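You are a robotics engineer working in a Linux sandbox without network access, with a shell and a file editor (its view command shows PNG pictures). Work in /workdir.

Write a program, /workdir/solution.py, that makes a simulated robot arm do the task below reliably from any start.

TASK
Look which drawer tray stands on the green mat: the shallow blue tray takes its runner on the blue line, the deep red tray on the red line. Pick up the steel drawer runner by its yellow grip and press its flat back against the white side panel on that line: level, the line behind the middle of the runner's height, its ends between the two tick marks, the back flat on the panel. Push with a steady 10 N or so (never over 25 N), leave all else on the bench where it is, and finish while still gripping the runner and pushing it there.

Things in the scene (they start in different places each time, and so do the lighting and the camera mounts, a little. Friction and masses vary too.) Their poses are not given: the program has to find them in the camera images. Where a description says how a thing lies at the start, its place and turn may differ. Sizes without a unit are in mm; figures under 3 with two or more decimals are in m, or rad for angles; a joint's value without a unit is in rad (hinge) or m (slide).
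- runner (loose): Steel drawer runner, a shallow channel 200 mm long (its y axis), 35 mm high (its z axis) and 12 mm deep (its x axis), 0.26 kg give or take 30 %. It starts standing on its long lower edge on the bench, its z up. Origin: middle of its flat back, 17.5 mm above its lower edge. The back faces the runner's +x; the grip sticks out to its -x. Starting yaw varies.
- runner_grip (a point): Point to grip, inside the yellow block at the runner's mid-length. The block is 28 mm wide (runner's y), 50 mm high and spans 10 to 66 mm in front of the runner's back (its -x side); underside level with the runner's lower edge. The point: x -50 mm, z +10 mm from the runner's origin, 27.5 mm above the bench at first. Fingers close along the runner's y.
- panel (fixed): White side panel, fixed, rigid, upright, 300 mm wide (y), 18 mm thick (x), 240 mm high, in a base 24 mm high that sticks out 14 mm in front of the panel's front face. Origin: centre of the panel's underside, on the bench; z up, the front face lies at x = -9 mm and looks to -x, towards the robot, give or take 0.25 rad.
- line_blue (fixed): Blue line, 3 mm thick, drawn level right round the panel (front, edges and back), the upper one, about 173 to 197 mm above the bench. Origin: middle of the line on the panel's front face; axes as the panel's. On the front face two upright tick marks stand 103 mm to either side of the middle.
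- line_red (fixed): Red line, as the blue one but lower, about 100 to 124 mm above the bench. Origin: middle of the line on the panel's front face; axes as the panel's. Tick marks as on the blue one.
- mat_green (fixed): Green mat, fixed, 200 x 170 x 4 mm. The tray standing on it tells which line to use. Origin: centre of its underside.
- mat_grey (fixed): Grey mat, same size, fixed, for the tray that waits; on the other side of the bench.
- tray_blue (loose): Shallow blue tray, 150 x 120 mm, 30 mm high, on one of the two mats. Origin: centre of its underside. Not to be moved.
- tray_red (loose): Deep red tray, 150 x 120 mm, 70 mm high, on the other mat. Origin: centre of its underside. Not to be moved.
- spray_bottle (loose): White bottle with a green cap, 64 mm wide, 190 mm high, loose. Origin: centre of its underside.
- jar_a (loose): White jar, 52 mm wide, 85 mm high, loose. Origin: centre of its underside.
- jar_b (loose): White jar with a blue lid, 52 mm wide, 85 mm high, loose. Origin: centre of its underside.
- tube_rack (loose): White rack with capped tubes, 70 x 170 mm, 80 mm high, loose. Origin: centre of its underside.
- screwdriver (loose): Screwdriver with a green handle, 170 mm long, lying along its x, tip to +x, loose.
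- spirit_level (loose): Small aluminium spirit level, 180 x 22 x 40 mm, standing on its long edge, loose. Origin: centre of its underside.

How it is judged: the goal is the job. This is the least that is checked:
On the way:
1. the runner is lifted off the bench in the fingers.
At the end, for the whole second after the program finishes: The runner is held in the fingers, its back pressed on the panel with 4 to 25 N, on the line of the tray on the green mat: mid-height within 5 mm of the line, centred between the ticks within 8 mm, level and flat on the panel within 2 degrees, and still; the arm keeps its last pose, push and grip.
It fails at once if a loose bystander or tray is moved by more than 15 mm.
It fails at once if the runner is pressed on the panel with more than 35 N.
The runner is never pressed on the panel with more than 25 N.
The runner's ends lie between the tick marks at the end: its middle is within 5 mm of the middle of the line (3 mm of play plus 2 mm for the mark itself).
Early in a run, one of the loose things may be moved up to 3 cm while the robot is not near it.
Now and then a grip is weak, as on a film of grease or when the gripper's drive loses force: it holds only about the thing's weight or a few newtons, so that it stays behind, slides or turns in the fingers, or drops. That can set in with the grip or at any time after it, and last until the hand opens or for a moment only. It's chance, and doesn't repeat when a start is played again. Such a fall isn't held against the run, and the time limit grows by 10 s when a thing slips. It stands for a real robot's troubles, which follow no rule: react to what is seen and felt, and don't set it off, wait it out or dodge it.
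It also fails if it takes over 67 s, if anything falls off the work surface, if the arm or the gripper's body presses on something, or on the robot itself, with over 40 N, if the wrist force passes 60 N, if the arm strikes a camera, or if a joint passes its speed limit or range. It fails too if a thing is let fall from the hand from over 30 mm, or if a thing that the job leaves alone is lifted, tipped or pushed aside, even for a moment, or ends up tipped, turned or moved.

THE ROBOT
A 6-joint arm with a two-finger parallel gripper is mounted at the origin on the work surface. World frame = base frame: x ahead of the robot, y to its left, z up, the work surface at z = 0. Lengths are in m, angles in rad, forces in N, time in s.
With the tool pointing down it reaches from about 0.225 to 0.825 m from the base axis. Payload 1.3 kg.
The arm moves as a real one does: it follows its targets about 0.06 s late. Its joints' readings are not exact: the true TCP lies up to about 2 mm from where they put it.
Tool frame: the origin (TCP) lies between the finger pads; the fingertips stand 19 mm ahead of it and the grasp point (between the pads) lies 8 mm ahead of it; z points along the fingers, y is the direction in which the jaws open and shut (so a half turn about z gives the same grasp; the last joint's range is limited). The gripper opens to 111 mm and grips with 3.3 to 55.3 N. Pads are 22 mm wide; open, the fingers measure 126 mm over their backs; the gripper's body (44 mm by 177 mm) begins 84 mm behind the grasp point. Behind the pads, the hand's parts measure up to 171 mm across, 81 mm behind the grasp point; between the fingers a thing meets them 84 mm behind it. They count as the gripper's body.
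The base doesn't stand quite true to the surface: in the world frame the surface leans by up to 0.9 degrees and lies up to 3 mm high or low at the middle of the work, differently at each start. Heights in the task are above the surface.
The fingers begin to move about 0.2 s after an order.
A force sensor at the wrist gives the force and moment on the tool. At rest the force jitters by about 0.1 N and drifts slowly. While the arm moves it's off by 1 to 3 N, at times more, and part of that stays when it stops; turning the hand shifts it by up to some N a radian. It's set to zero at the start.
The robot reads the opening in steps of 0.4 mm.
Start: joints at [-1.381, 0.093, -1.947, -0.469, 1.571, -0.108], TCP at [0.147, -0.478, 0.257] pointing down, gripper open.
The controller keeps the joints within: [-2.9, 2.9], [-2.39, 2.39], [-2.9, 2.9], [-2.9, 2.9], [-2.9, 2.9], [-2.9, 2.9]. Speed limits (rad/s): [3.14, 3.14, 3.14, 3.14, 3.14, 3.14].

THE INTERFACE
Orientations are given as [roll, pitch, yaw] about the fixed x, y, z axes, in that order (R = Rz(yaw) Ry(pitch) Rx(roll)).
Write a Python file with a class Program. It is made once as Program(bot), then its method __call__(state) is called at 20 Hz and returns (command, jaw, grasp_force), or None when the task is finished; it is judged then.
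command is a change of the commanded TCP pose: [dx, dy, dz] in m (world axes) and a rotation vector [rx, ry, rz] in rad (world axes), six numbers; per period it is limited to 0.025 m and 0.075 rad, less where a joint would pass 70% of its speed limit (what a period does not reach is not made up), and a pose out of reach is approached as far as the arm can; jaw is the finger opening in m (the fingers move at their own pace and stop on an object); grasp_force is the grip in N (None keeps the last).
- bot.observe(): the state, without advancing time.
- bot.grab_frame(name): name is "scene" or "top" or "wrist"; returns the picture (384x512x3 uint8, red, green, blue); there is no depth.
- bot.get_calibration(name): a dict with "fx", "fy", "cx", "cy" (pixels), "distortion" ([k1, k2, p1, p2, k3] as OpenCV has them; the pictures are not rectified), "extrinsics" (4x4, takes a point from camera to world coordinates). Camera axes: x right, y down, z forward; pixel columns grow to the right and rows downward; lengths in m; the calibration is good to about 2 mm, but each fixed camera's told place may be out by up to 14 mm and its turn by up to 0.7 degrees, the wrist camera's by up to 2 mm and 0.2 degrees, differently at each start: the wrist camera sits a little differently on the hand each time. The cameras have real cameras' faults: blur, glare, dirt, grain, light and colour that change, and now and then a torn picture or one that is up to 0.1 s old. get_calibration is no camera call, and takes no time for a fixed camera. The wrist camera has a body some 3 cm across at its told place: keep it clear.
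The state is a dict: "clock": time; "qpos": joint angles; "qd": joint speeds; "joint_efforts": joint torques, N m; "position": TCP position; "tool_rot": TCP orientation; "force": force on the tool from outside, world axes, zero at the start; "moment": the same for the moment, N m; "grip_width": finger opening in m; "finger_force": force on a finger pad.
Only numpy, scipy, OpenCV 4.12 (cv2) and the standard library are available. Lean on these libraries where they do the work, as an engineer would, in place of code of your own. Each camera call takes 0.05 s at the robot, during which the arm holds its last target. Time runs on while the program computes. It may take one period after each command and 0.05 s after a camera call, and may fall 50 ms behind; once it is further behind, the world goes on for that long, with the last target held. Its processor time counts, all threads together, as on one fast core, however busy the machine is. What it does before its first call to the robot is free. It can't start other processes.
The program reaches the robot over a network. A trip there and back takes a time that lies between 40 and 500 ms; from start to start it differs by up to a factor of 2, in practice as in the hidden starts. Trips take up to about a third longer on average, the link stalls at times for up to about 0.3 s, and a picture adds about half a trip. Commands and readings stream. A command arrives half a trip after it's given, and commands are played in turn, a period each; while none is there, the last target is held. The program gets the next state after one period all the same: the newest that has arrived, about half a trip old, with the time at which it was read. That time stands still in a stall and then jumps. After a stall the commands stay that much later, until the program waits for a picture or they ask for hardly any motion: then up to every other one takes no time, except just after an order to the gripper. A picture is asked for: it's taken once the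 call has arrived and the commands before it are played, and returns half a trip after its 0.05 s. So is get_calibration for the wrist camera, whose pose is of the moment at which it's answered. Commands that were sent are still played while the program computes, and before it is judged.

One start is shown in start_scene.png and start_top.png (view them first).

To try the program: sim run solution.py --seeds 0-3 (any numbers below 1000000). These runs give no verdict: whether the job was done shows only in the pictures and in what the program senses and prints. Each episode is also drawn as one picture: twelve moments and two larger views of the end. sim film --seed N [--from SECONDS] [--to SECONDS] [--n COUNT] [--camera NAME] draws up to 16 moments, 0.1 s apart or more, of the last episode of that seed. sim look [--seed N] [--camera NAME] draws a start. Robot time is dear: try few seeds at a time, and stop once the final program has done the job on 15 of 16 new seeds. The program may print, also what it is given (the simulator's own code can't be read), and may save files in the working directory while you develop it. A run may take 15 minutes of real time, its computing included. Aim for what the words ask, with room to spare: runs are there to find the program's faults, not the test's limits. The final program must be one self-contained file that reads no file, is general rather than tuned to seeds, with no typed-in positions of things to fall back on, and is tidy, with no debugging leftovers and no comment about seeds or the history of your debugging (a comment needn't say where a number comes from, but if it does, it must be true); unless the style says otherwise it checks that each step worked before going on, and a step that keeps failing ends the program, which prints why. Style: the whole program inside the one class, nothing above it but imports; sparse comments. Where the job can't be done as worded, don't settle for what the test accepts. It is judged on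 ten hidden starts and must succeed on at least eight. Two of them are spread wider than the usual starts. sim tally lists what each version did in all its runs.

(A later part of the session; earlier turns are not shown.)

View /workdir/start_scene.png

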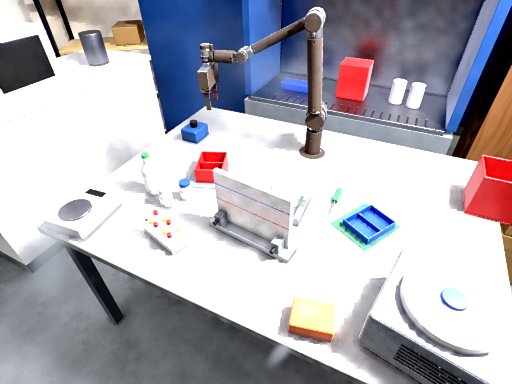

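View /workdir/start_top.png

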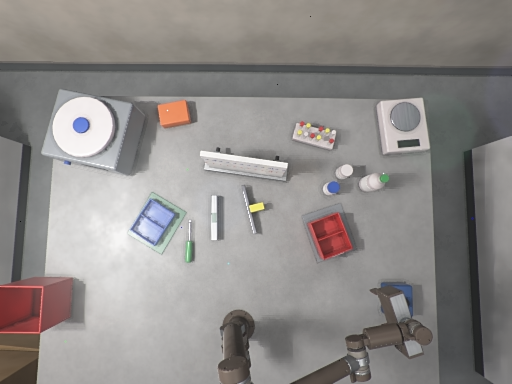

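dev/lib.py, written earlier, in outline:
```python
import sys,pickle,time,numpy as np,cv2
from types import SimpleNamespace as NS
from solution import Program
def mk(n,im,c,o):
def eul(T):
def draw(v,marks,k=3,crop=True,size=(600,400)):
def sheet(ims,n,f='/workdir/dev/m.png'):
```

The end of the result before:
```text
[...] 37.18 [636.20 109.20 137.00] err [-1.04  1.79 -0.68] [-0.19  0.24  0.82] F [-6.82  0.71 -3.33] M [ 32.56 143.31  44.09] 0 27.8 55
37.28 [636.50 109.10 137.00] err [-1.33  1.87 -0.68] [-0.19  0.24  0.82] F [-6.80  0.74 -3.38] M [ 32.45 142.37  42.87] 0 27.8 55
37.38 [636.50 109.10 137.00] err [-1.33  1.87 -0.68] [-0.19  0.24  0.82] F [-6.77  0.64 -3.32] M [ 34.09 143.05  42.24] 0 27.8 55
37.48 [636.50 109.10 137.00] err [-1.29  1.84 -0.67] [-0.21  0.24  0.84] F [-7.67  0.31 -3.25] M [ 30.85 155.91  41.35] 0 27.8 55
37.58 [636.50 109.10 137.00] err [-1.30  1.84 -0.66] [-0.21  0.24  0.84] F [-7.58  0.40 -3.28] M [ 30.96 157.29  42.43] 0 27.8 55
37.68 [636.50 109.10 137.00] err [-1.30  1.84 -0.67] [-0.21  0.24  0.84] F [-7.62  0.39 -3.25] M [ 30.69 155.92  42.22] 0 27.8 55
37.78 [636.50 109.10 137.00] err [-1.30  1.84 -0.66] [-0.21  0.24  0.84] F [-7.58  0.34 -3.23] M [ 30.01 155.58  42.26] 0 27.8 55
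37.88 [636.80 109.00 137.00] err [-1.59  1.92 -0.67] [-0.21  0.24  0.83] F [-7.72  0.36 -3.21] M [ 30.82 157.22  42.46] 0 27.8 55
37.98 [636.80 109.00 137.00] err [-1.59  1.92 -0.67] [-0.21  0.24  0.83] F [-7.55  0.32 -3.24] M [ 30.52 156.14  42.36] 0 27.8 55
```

```bash
cd /workdir/dev; cat > jt.py <<'E'
from lib import *
np.set_printoptions(precision=2,suppress=True,linewidth=220,floatmode='fixed')
L=load(sys.argv[1]); t0,t1,k=float(sys.argv[2]),float(sys.argv[3]),int(sys.argv[4])
rows=[r for r in L.log if t0<=r[0]['clock']<=t1]
f0=np.mean([r[0]['force'] for r in rows[:6]],0); m0=np.mean([r[0]['moment'] for r in rows[:6]],0); e0=np.mean([r[0]['joint_efforts'] for r in rows[:6]],0)
for i in range(0,len(rows)-3,k):
    st,T,_=rows[i]; P.state=st; X=P.tool()
    F=np.mean([r[0]['force'] for r in rows[i:i+3]],0)-f0; M=np.mean([r[0]['moment'] for r in rows[i:i+3]],0)-m0
    q=P.joints(T[None])[0][0]; qs=st['qpos']
    Ji=np.array([(P.joints(P.nudged(X,d[:3],d[3:])[None])[0][0]-qs)/1e-5 for d in np.eye(6)*1e-5]).T
    W=np.r_[F,M+np.cross(-0.175*X[:3,2],F)]
    print(f"{st['clock']:.2f}",'dq',(qs-q)*1000,'tau',np.linalg.inv(Ji).T@W,'eff',st['joint_efforts']-e0,'F',F)
print(qs)
E
python3 jt.py 0 32.85 50 6
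```

```text
32.88 dq [ 0.88 -0.68 -0.19  0.15 -1.43 -8.93] tau [-0.02 -0.01  0.00 -0.01 -0.00  0.00] eff [-0.07 -0.01 -0.00  0.03 -0.03 -0.02] F [-0.00 -0.04  0.01]
33.18 dq [ 0.86 -0.68 -0.19  0.16 -1.31 -9.15] tau [ 0.06 -0.04  0.04 -0.01 -0.00 -0.01] eff [ 0.09  0.00  0.06  0.01  0.02 -0.02] F [0.05 0.11 0.08]
33.48 dq [ 1.03 -0.99 -0.88 -0.19 -1.40 -9.04] tau [ 0.06 -0.00  0.01  0.00  0.01  0.00] eff [ 0.10 -0.03  0.03 -0.02  0.03 -0.04] F [0.03 0.11 0.02]
33.78 dq [ 1.54 -1.95 -1.38 -0.80 -1.30 -8.88] tau [-0.06 -0.02  0.10 -0.01 -0.00 -0.01] eff [-0.18  1.24 -0.12  0.07 -0.03 -0.01] F [ 0.30 -0.06  0.06]
34.08 dq [ 1.75 -1.10 -1.55 -0.65 -1.35 -8.90] tau [-0.07  0.04 -0.02  0.01 -0.00 -0.00] eff [-0.15  0.09  0.02 -0.04  0.02 -0.04] F [ 0.03 -0.11 -0.05]
34.38 dq [ 1.11 -1.28 -1.60 -0.64 -1.33 -8.90] tau [-0.04  0.09 -0.01  0.02 -0.00  0.00] eff [-0.10  0.03  0.08 -0.03 -0.01  0.00] F [ 0.15 -0.05 -0.14]
34.68 dq [ 1.29 -1.32 -1.61 -0.64 -1.26 -8.90] tau [ 0.00 -0.00  0.08  0.00  0.00 -0.01] eff [-0.13  0.01  0.07  0.02 -0.02 -0.03] F [0.27 0.06 0.04]
34.98 dq [ 1.33 -1.33 -1.62 -0.65 -1.46 -8.90] tau [-0.07  0.18 -0.01  0.05  0.00  0.00] eff [-0.08  0.01  0.10  0.02  0.09  0.03] F [ 0.31 -0.05 -0.27]
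35.28 dq [ 1.33 -1.33 -1.62 -0.65 -1.35 -8.91] tau [ 0.01  0.11 -0.02  0.03 -0.00 -0.00] eff [-0.07 -0.04  0.08 -0.02  0.00  0.03] F [ 0.15  0.06 -0.16]
35.58 dq [ 1.33 -1.33 -1.62 -0.65 -1.26 -8.91] tau [-0.15  0.23 -0.07  0.07 -0.01  0.01] eff [-0.07 -0.05  0.08 -0.02  0.04 -0.02] F [ 0.26 -0.18 -0.34]
35.88 dq [ 1.32 -1.33 -1.62 -0.66 -1.48 -8.90] tau [-0.07  0.08 -0.08  0.03  0.00 -0.00] eff [-0.07 -0.00  0.13 -0.00  0.01  0.05] F [-0.08 -0.14 -0.12]
36.18 dq [  1.35  -1.33  -1.65  -0.66  -1.32 -15.55] tau [-0.02  0.14 -0.11  0.05  0.00 -0.01] eff [-0.11 -0.09  0.11 -0.05 -0.01  0.21] F [-0.06 -0.06 -0.23]
36.48 dq [  1.96  -1.33  -2.53  -0.21   0.08 -14.20] tau [ 0.51  0.22 -0.73  0.25  0.14 -0.15] eff [-0.53 -0.08  0.73 -0.06 -0.05  0.38] F [-1.64  0.27 -0.13]
36.78 dq [  2.49  -0.64  -1.87   0.86   1.42 -12.92] tau [ 1.08  0.31 -1.58  0.49  0.28 -0.30] eff [-1.54 -0.32  1.66 -0.30 -0.47  0.57] F [-3.94  0.50 -0.07]
37.08 dq [  2.31  -0.53  -1.57   1.36   2.18 -12.29] tau [ 1.70  0.45 -2.10  0.67  0.47 -0.42] eff [-1.92 -0.37  2.41 -0.79 -0.83  0.72] F [-5.18  1.04 -0.12]
37.38 dq [  2.50  -0.92  -2.42   0.94   2.13 -12.16] tau [ 1.63  0.43 -2.28  0.72  0.45 -0.44] eff [-2.16 -0.04  2.76 -0.77 -0.79  0.74] F [-5.67  0.82 -0.02]
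37.68 dq [  2.50  -0.92  -2.27   1.17   1.97 -12.48] tau [ 1.64  0.42 -2.39  0.75  0.45 -0.44] eff [-2.13  0.08  2.71 -0.66 -0.79  0.67] F [-5.99  0.77  0.02]
37.98 dq [  2.72  -1.31  -3.14   0.73   1.88 -12.28] tau [ 1.63  0.41 -2.45  0.77  0.44 -0.45] eff [-2.17  0.11  2.68 -0.63 -0.73  0.66] F [-6.19  0.70  0.09]
38.28 dq [  2.71  -1.31  -3.03   0.92   1.81 -12.48] tau [ 1.55  0.48 -2.65  0.84  0.43 -0.44] eff [-2.29  0.54  3.07 -0.41 -0.78  0.63] F [-6.59  0.51  0.03]
38.58 dq [  2.93  -1.70  -3.90   0.49   1.72 -12.28] tau [ 1.59  0.44 -2.64  0.83  0.43 -0.45] eff [-2.30  0.53  3.06 -0.39 -0.82  0.62] F [-6.63  0.55  0.10]
38.88 dq [  3.19  -0.92  -3.20   1.05   2.59 -11.94] tau [ 1.88  0.24 -2.74  0.82  0.52 -0.43] eff [-2.46 -0.11  3.19 -0.60 -0.71  0.62] F [-7.33  0.91  0.45]
39.18 dq [  3.41  -1.31  -4.08   0.59   2.48 -11.73] tau [ 1.96  0.21 -2.74  0.80  0.52 -0.43] eff [-2.45 -0.08  3.17 -0.57 -0.83  0.62] F [-7.42  1.01  0.48]
39.48 dq [  3.46  -1.29  -3.83   1.20   2.57 -11.68] tau [ 2.05  0.25 -2.89  0.85  0.54 -0.43] eff [-2.58  0.40  3.47 -0.59 -0.72  0.58] F [-7.77  1.12  0.46]
39.78 dq [  3.44  -1.30  -3.82   1.23   2.67 -11.70] tau [ 2.08  0.24 -2.86  0.85  0.55 -0.44] eff [-2.60  0.39  3.43 -0.61 -0.72  0.60] F [-7.71  1.16  0.48]
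40.08 dq [  3.67  -1.75  -4.48   1.41   2.49 -11.46] tau [ 2.14  0.11 -3.25  0.91  0.54 -0.42] eff [-2.69  0.95  3.73 -0.61 -0.67  0.52] F [-9.02  1.03  0.78]
40.38 dq [  3.68  -1.76  -4.47   1.44   2.47 -11.45] tau [ 2.11  0.06 -3.22  0.90  0.53 -0.43] eff [-2.68  0.80  3.68 -0.60 -0.71  0.57] F [-9.04  0.97  0.87]
40.68 dq [  3.68  -1.76  -4.47   1.44   2.46 -11.45] tau [ 2.11  0.06 -3.21  0.90  0.53 -0.43] eff [-2.73  0.87  3.72 -0.63 -0.71  0.53] F [-9.00  0.98  0.87]
40.98 dq [  3.69  -1.76  -4.47   1.44   2.46 -11.45] tau [ 2.15  0.08 -3.25  0.91  0.54 -0.42] eff [-2.66  0.88  3.66 -0.63 -0.75  0.57] F [-9.07  1.04  0.83]
41.28 dq [  3.69  -1.76  -4.47   1.44   2.46 -11.45] tau [ 2.14  0.07 -3.22  0.90  0.54 -0.42] eff [-2.69  0.92  3.77 -0.62 -0.75  0.57] F [-9.01  1.04  0.83]
41.58 dq [  4.59   0.99  -7.83 -10.72  -0.26 -11.70] tau [ 2.20  0.07 -3.10  0.86  0.55 -0.41] eff [-2.65  0.84  3.70 -0.59 -0.70  0.55] F [-8.74  1.20  0.77]
41.88 dq [  4.85   1.89  -3.70   0.64   2.54 -10.61] tau [ 2.62 -0.11 -2.87  0.78  0.66 -0.35] eff [-3.11 -3.56  3.31 -0.54 -0.59  0.58] F [-8.50  2.02  1.05]
42.18 dq [  4.85   1.84  -3.62   0.90   2.55 -10.60] tau [ 2.61 -0.15 -2.84  0.77  0.66 -0.37] eff [-3.19 -3.40  3.33 -0.51 -0.52  0.59] F [-8.48  1.98  1.11]
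42.48 dq [  6.03   5.36  -7.21 -12.12  -0.67 -10.77] tau [ 2.43 -0.18 -2.80  0.73  0.65 -0.33] eff [-3.65 -5.76  3.29 -0.49 -0.57  0.59] F [-8.43  1.73  1.08]
42.78 dq [  4.97   5.42  -3.33   0.88   2.89 -10.34] tau [ 2.65 -0.02 -2.72  0.78  0.68 -0.35] eff [-3.17 -7.66  3.29 -0.53 -0.54  0.62] F [-7.94  2.18  0.89]
43.08 dq [  4.37   3.67  -1.02   8.98   4.70 -10.20] tau [ 2.67 -0.07 -2.71  0.75  0.69 -0.34] eff [-3.16 -7.66  3.30 -0.54 -0.56  0.57] F [-8.01  2.20  0.95]
43.38 dq [ 2.77 -0.23  3.44 24.64  9.70 -9.96] tau [ 3.29  2.45 -6.03  2.24  0.83 -0.35] eff [-1.41 -1.55 -0.67 -4.67 -1.12  0.48] F [-12.62   2.45  -2.08]
43.68 dq [  3.02   1.65   0.99  15.41   9.05 -10.05] tau [ 3.39  2.56 -6.20  2.29  0.88 -0.35] eff [-1.77 -2.07 -0.44 -4.73 -1.18  0.54] F [-12.93   2.53  -2.24]
43.98 dq [ 2.11 -1.16  4.29 27.57 11.79 -9.79] tau [ 3.33  2.62 -6.27  2.32  0.89 -0.35] eff [-1.77 -2.10 -0.46 -4.69 -1.27  0.50] F [-12.99   2.41  -2.30]
44.28 dq [ 2.29  1.30  1.15 15.35 11.37 -9.92] tau [ 3.96  2.48 -6.25  2.26  1.00 -0.37] eff [-1.05 -1.82 -0.56 -4.62 -1.29  0.46] F [-13.37   3.35  -2.09]
44.58 dq [ 2.27  1.35  1.06 15.05 11.42 -9.92] tau [ 3.93  2.47 -6.25  2.27  1.00 -0.36] eff [-1.09 -1.89 -0.52 -4.66 -1.36  0.43] F [-13.37   3.31  -2.06]
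44.88 dq [ 1.07 -1.88  4.48 28.05 15.05 -9.56] tau [ 4.22  2.56 -6.25  2.30  1.08 -0.38] eff [-0.63 -1.80 -0.52 -4.73 -1.42  0.48] F [-13.26   3.78  -2.16]
45.18 dq [ 1.42  1.17  1.07 14.77 13.76 -9.78] tau [ 4.35  2.34 -6.26  2.22  1.13 -0.39] eff [-0.40 -1.66 -0.56 -4.55 -1.53  0.42] F [-13.73   3.85  -1.81]
45.48 dq [ 2.02  3.12 -1.06  6.65 11.94 -9.99] tau [ 4.33  2.35 -6.27  2.23  1.14 -0.38] eff [-0.33 -1.72 -0.62 -4.63 -1.50  0.43] F [-13.74   3.81  -1.81]
45.78 dq [  3.71   7.60  -5.46  -9.36   6.18 -10.33] tau [ 3.19  0.10 -2.96  0.82  0.90 -0.41] eff [ -2.13 -11.46   3.35  -0.37  -0.86   0.53] F [-8.50  2.78  0.75]
46.08 dq [  2.59   8.22  -3.39   1.40   3.88 -11.65] tau [ 2.75  0.49 -2.81  0.87  0.74 -0.46] eff [ -1.81 -10.67   3.24  -0.57  -0.70   0.51] F [-7.30  2.27  0.08]
46.38 dq [ 3.10  8.24 -2.89  2.37  2.83 -8.73] tau [ 2.77  0.55 -2.83  0.89  0.74 -0.46] eff [ -1.78 -10.71   3.23  -0.60  -0.65   0.51] F [-7.25  2.33 -0.01]
46.68 dq [ 3.23  8.26 -2.74  2.66  2.61 -8.49] tau [ 2.56  0.46 -2.85  0.87  0.68 -0.34] eff [ -2.26 -10.79   2.75  -1.09  -0.58   0.30] F [-7.44  2.15  0.13]
46.98 dq [ 3.22  8.25 -2.74  2.66  2.63 -8.51] tau [ 2.58  0.47 -2.84  0.88  0.68 -0.35] eff [ -2.23 -10.75   2.78  -1.12  -0.56   0.28] F [-7.39  2.18  0.14]
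47.28 dq [  2.43   8.17  -3.41   1.40   4.33 -12.51] tau [ 2.57  0.46 -2.83  0.88  0.68 -0.35] eff [ -1.93 -10.73   2.97  -0.99  -0.59   0.46] F [-7.38  2.17  0.16]
47.58 dq [  2.45   8.18  -3.40   1.41   4.29 -12.10] tau [ 2.57  0.44 -2.83  0.87  0.68 -0.41] eff [ -1.81 -10.66   3.16  -0.63  -0.84   0.65] F [-7.39  2.06  0.17]
47.88 dq [  2.26   8.16  -3.57   1.10   4.71 -13.10] tau [ 2.58  0.51 -2.84  0.89  0.68 -0.41] eff [ -1.81 -10.73   3.23  -0.64  -0.78   0.67] F [-7.31  2.10  0.09]
48.18 dq [  1.66   8.06  -3.89   0.79   6.05 -15.23] tau [ 2.53  0.27 -2.98  0.87  0.68 -0.51] eff [ -1.21 -10.58   3.17  -0.63  -1.04   0.81] F [-8.11  1.68  0.48]
48.48 dq [  1.68   8.01  -3.74   1.28   6.11 -14.81] tau [ 2.57  0.21 -2.98  0.86  0.68 -0.52] eff [ -1.34 -10.63   3.37  -0.57  -0.99   0.86] F [-8.19  1.71  0.61]
48.78 dq [  2.26   8.07  -3.24   2.23   4.86 -11.81] tau [ 2.57  0.21 -2.98  0.86  0.68 -0.53] eff [ -1.36 -10.63   3.32  -0.56  -1.03   0.84] F [-8.20  1.69  0.59]
49.08 dq [  2.44   8.09  -3.07   2.53   4.44 -11.25] tau [ 2.54  0.19 -2.95  0.84  0.70 -0.48] eff [ -1.78 -10.65   2.94  -1.12  -0.80   0.40] F [-8.16  1.71  0.61]
49.38 dq [  2.43   8.09  -3.06   2.53   4.46 -11.28] tau [ 2.52  0.13 -2.92  0.82  0.69 -0.46] eff [ -1.80 -10.68   2.91  -1.11  -0.81   0.39] F [-8.17  1.71  0.69]
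49.68 dq [  2.43   8.09  -3.06   2.53   4.46 -11.27] tau [ 2.58  0.16 -2.94  0.84  0.70 -0.48] eff [ -1.79 -10.68   2.99  -1.10  -0.78   0.42] F [-8.18  1.79  0.66]
[ 0.14  0.62 -1.95 -1.39  1.40  0.36]
```

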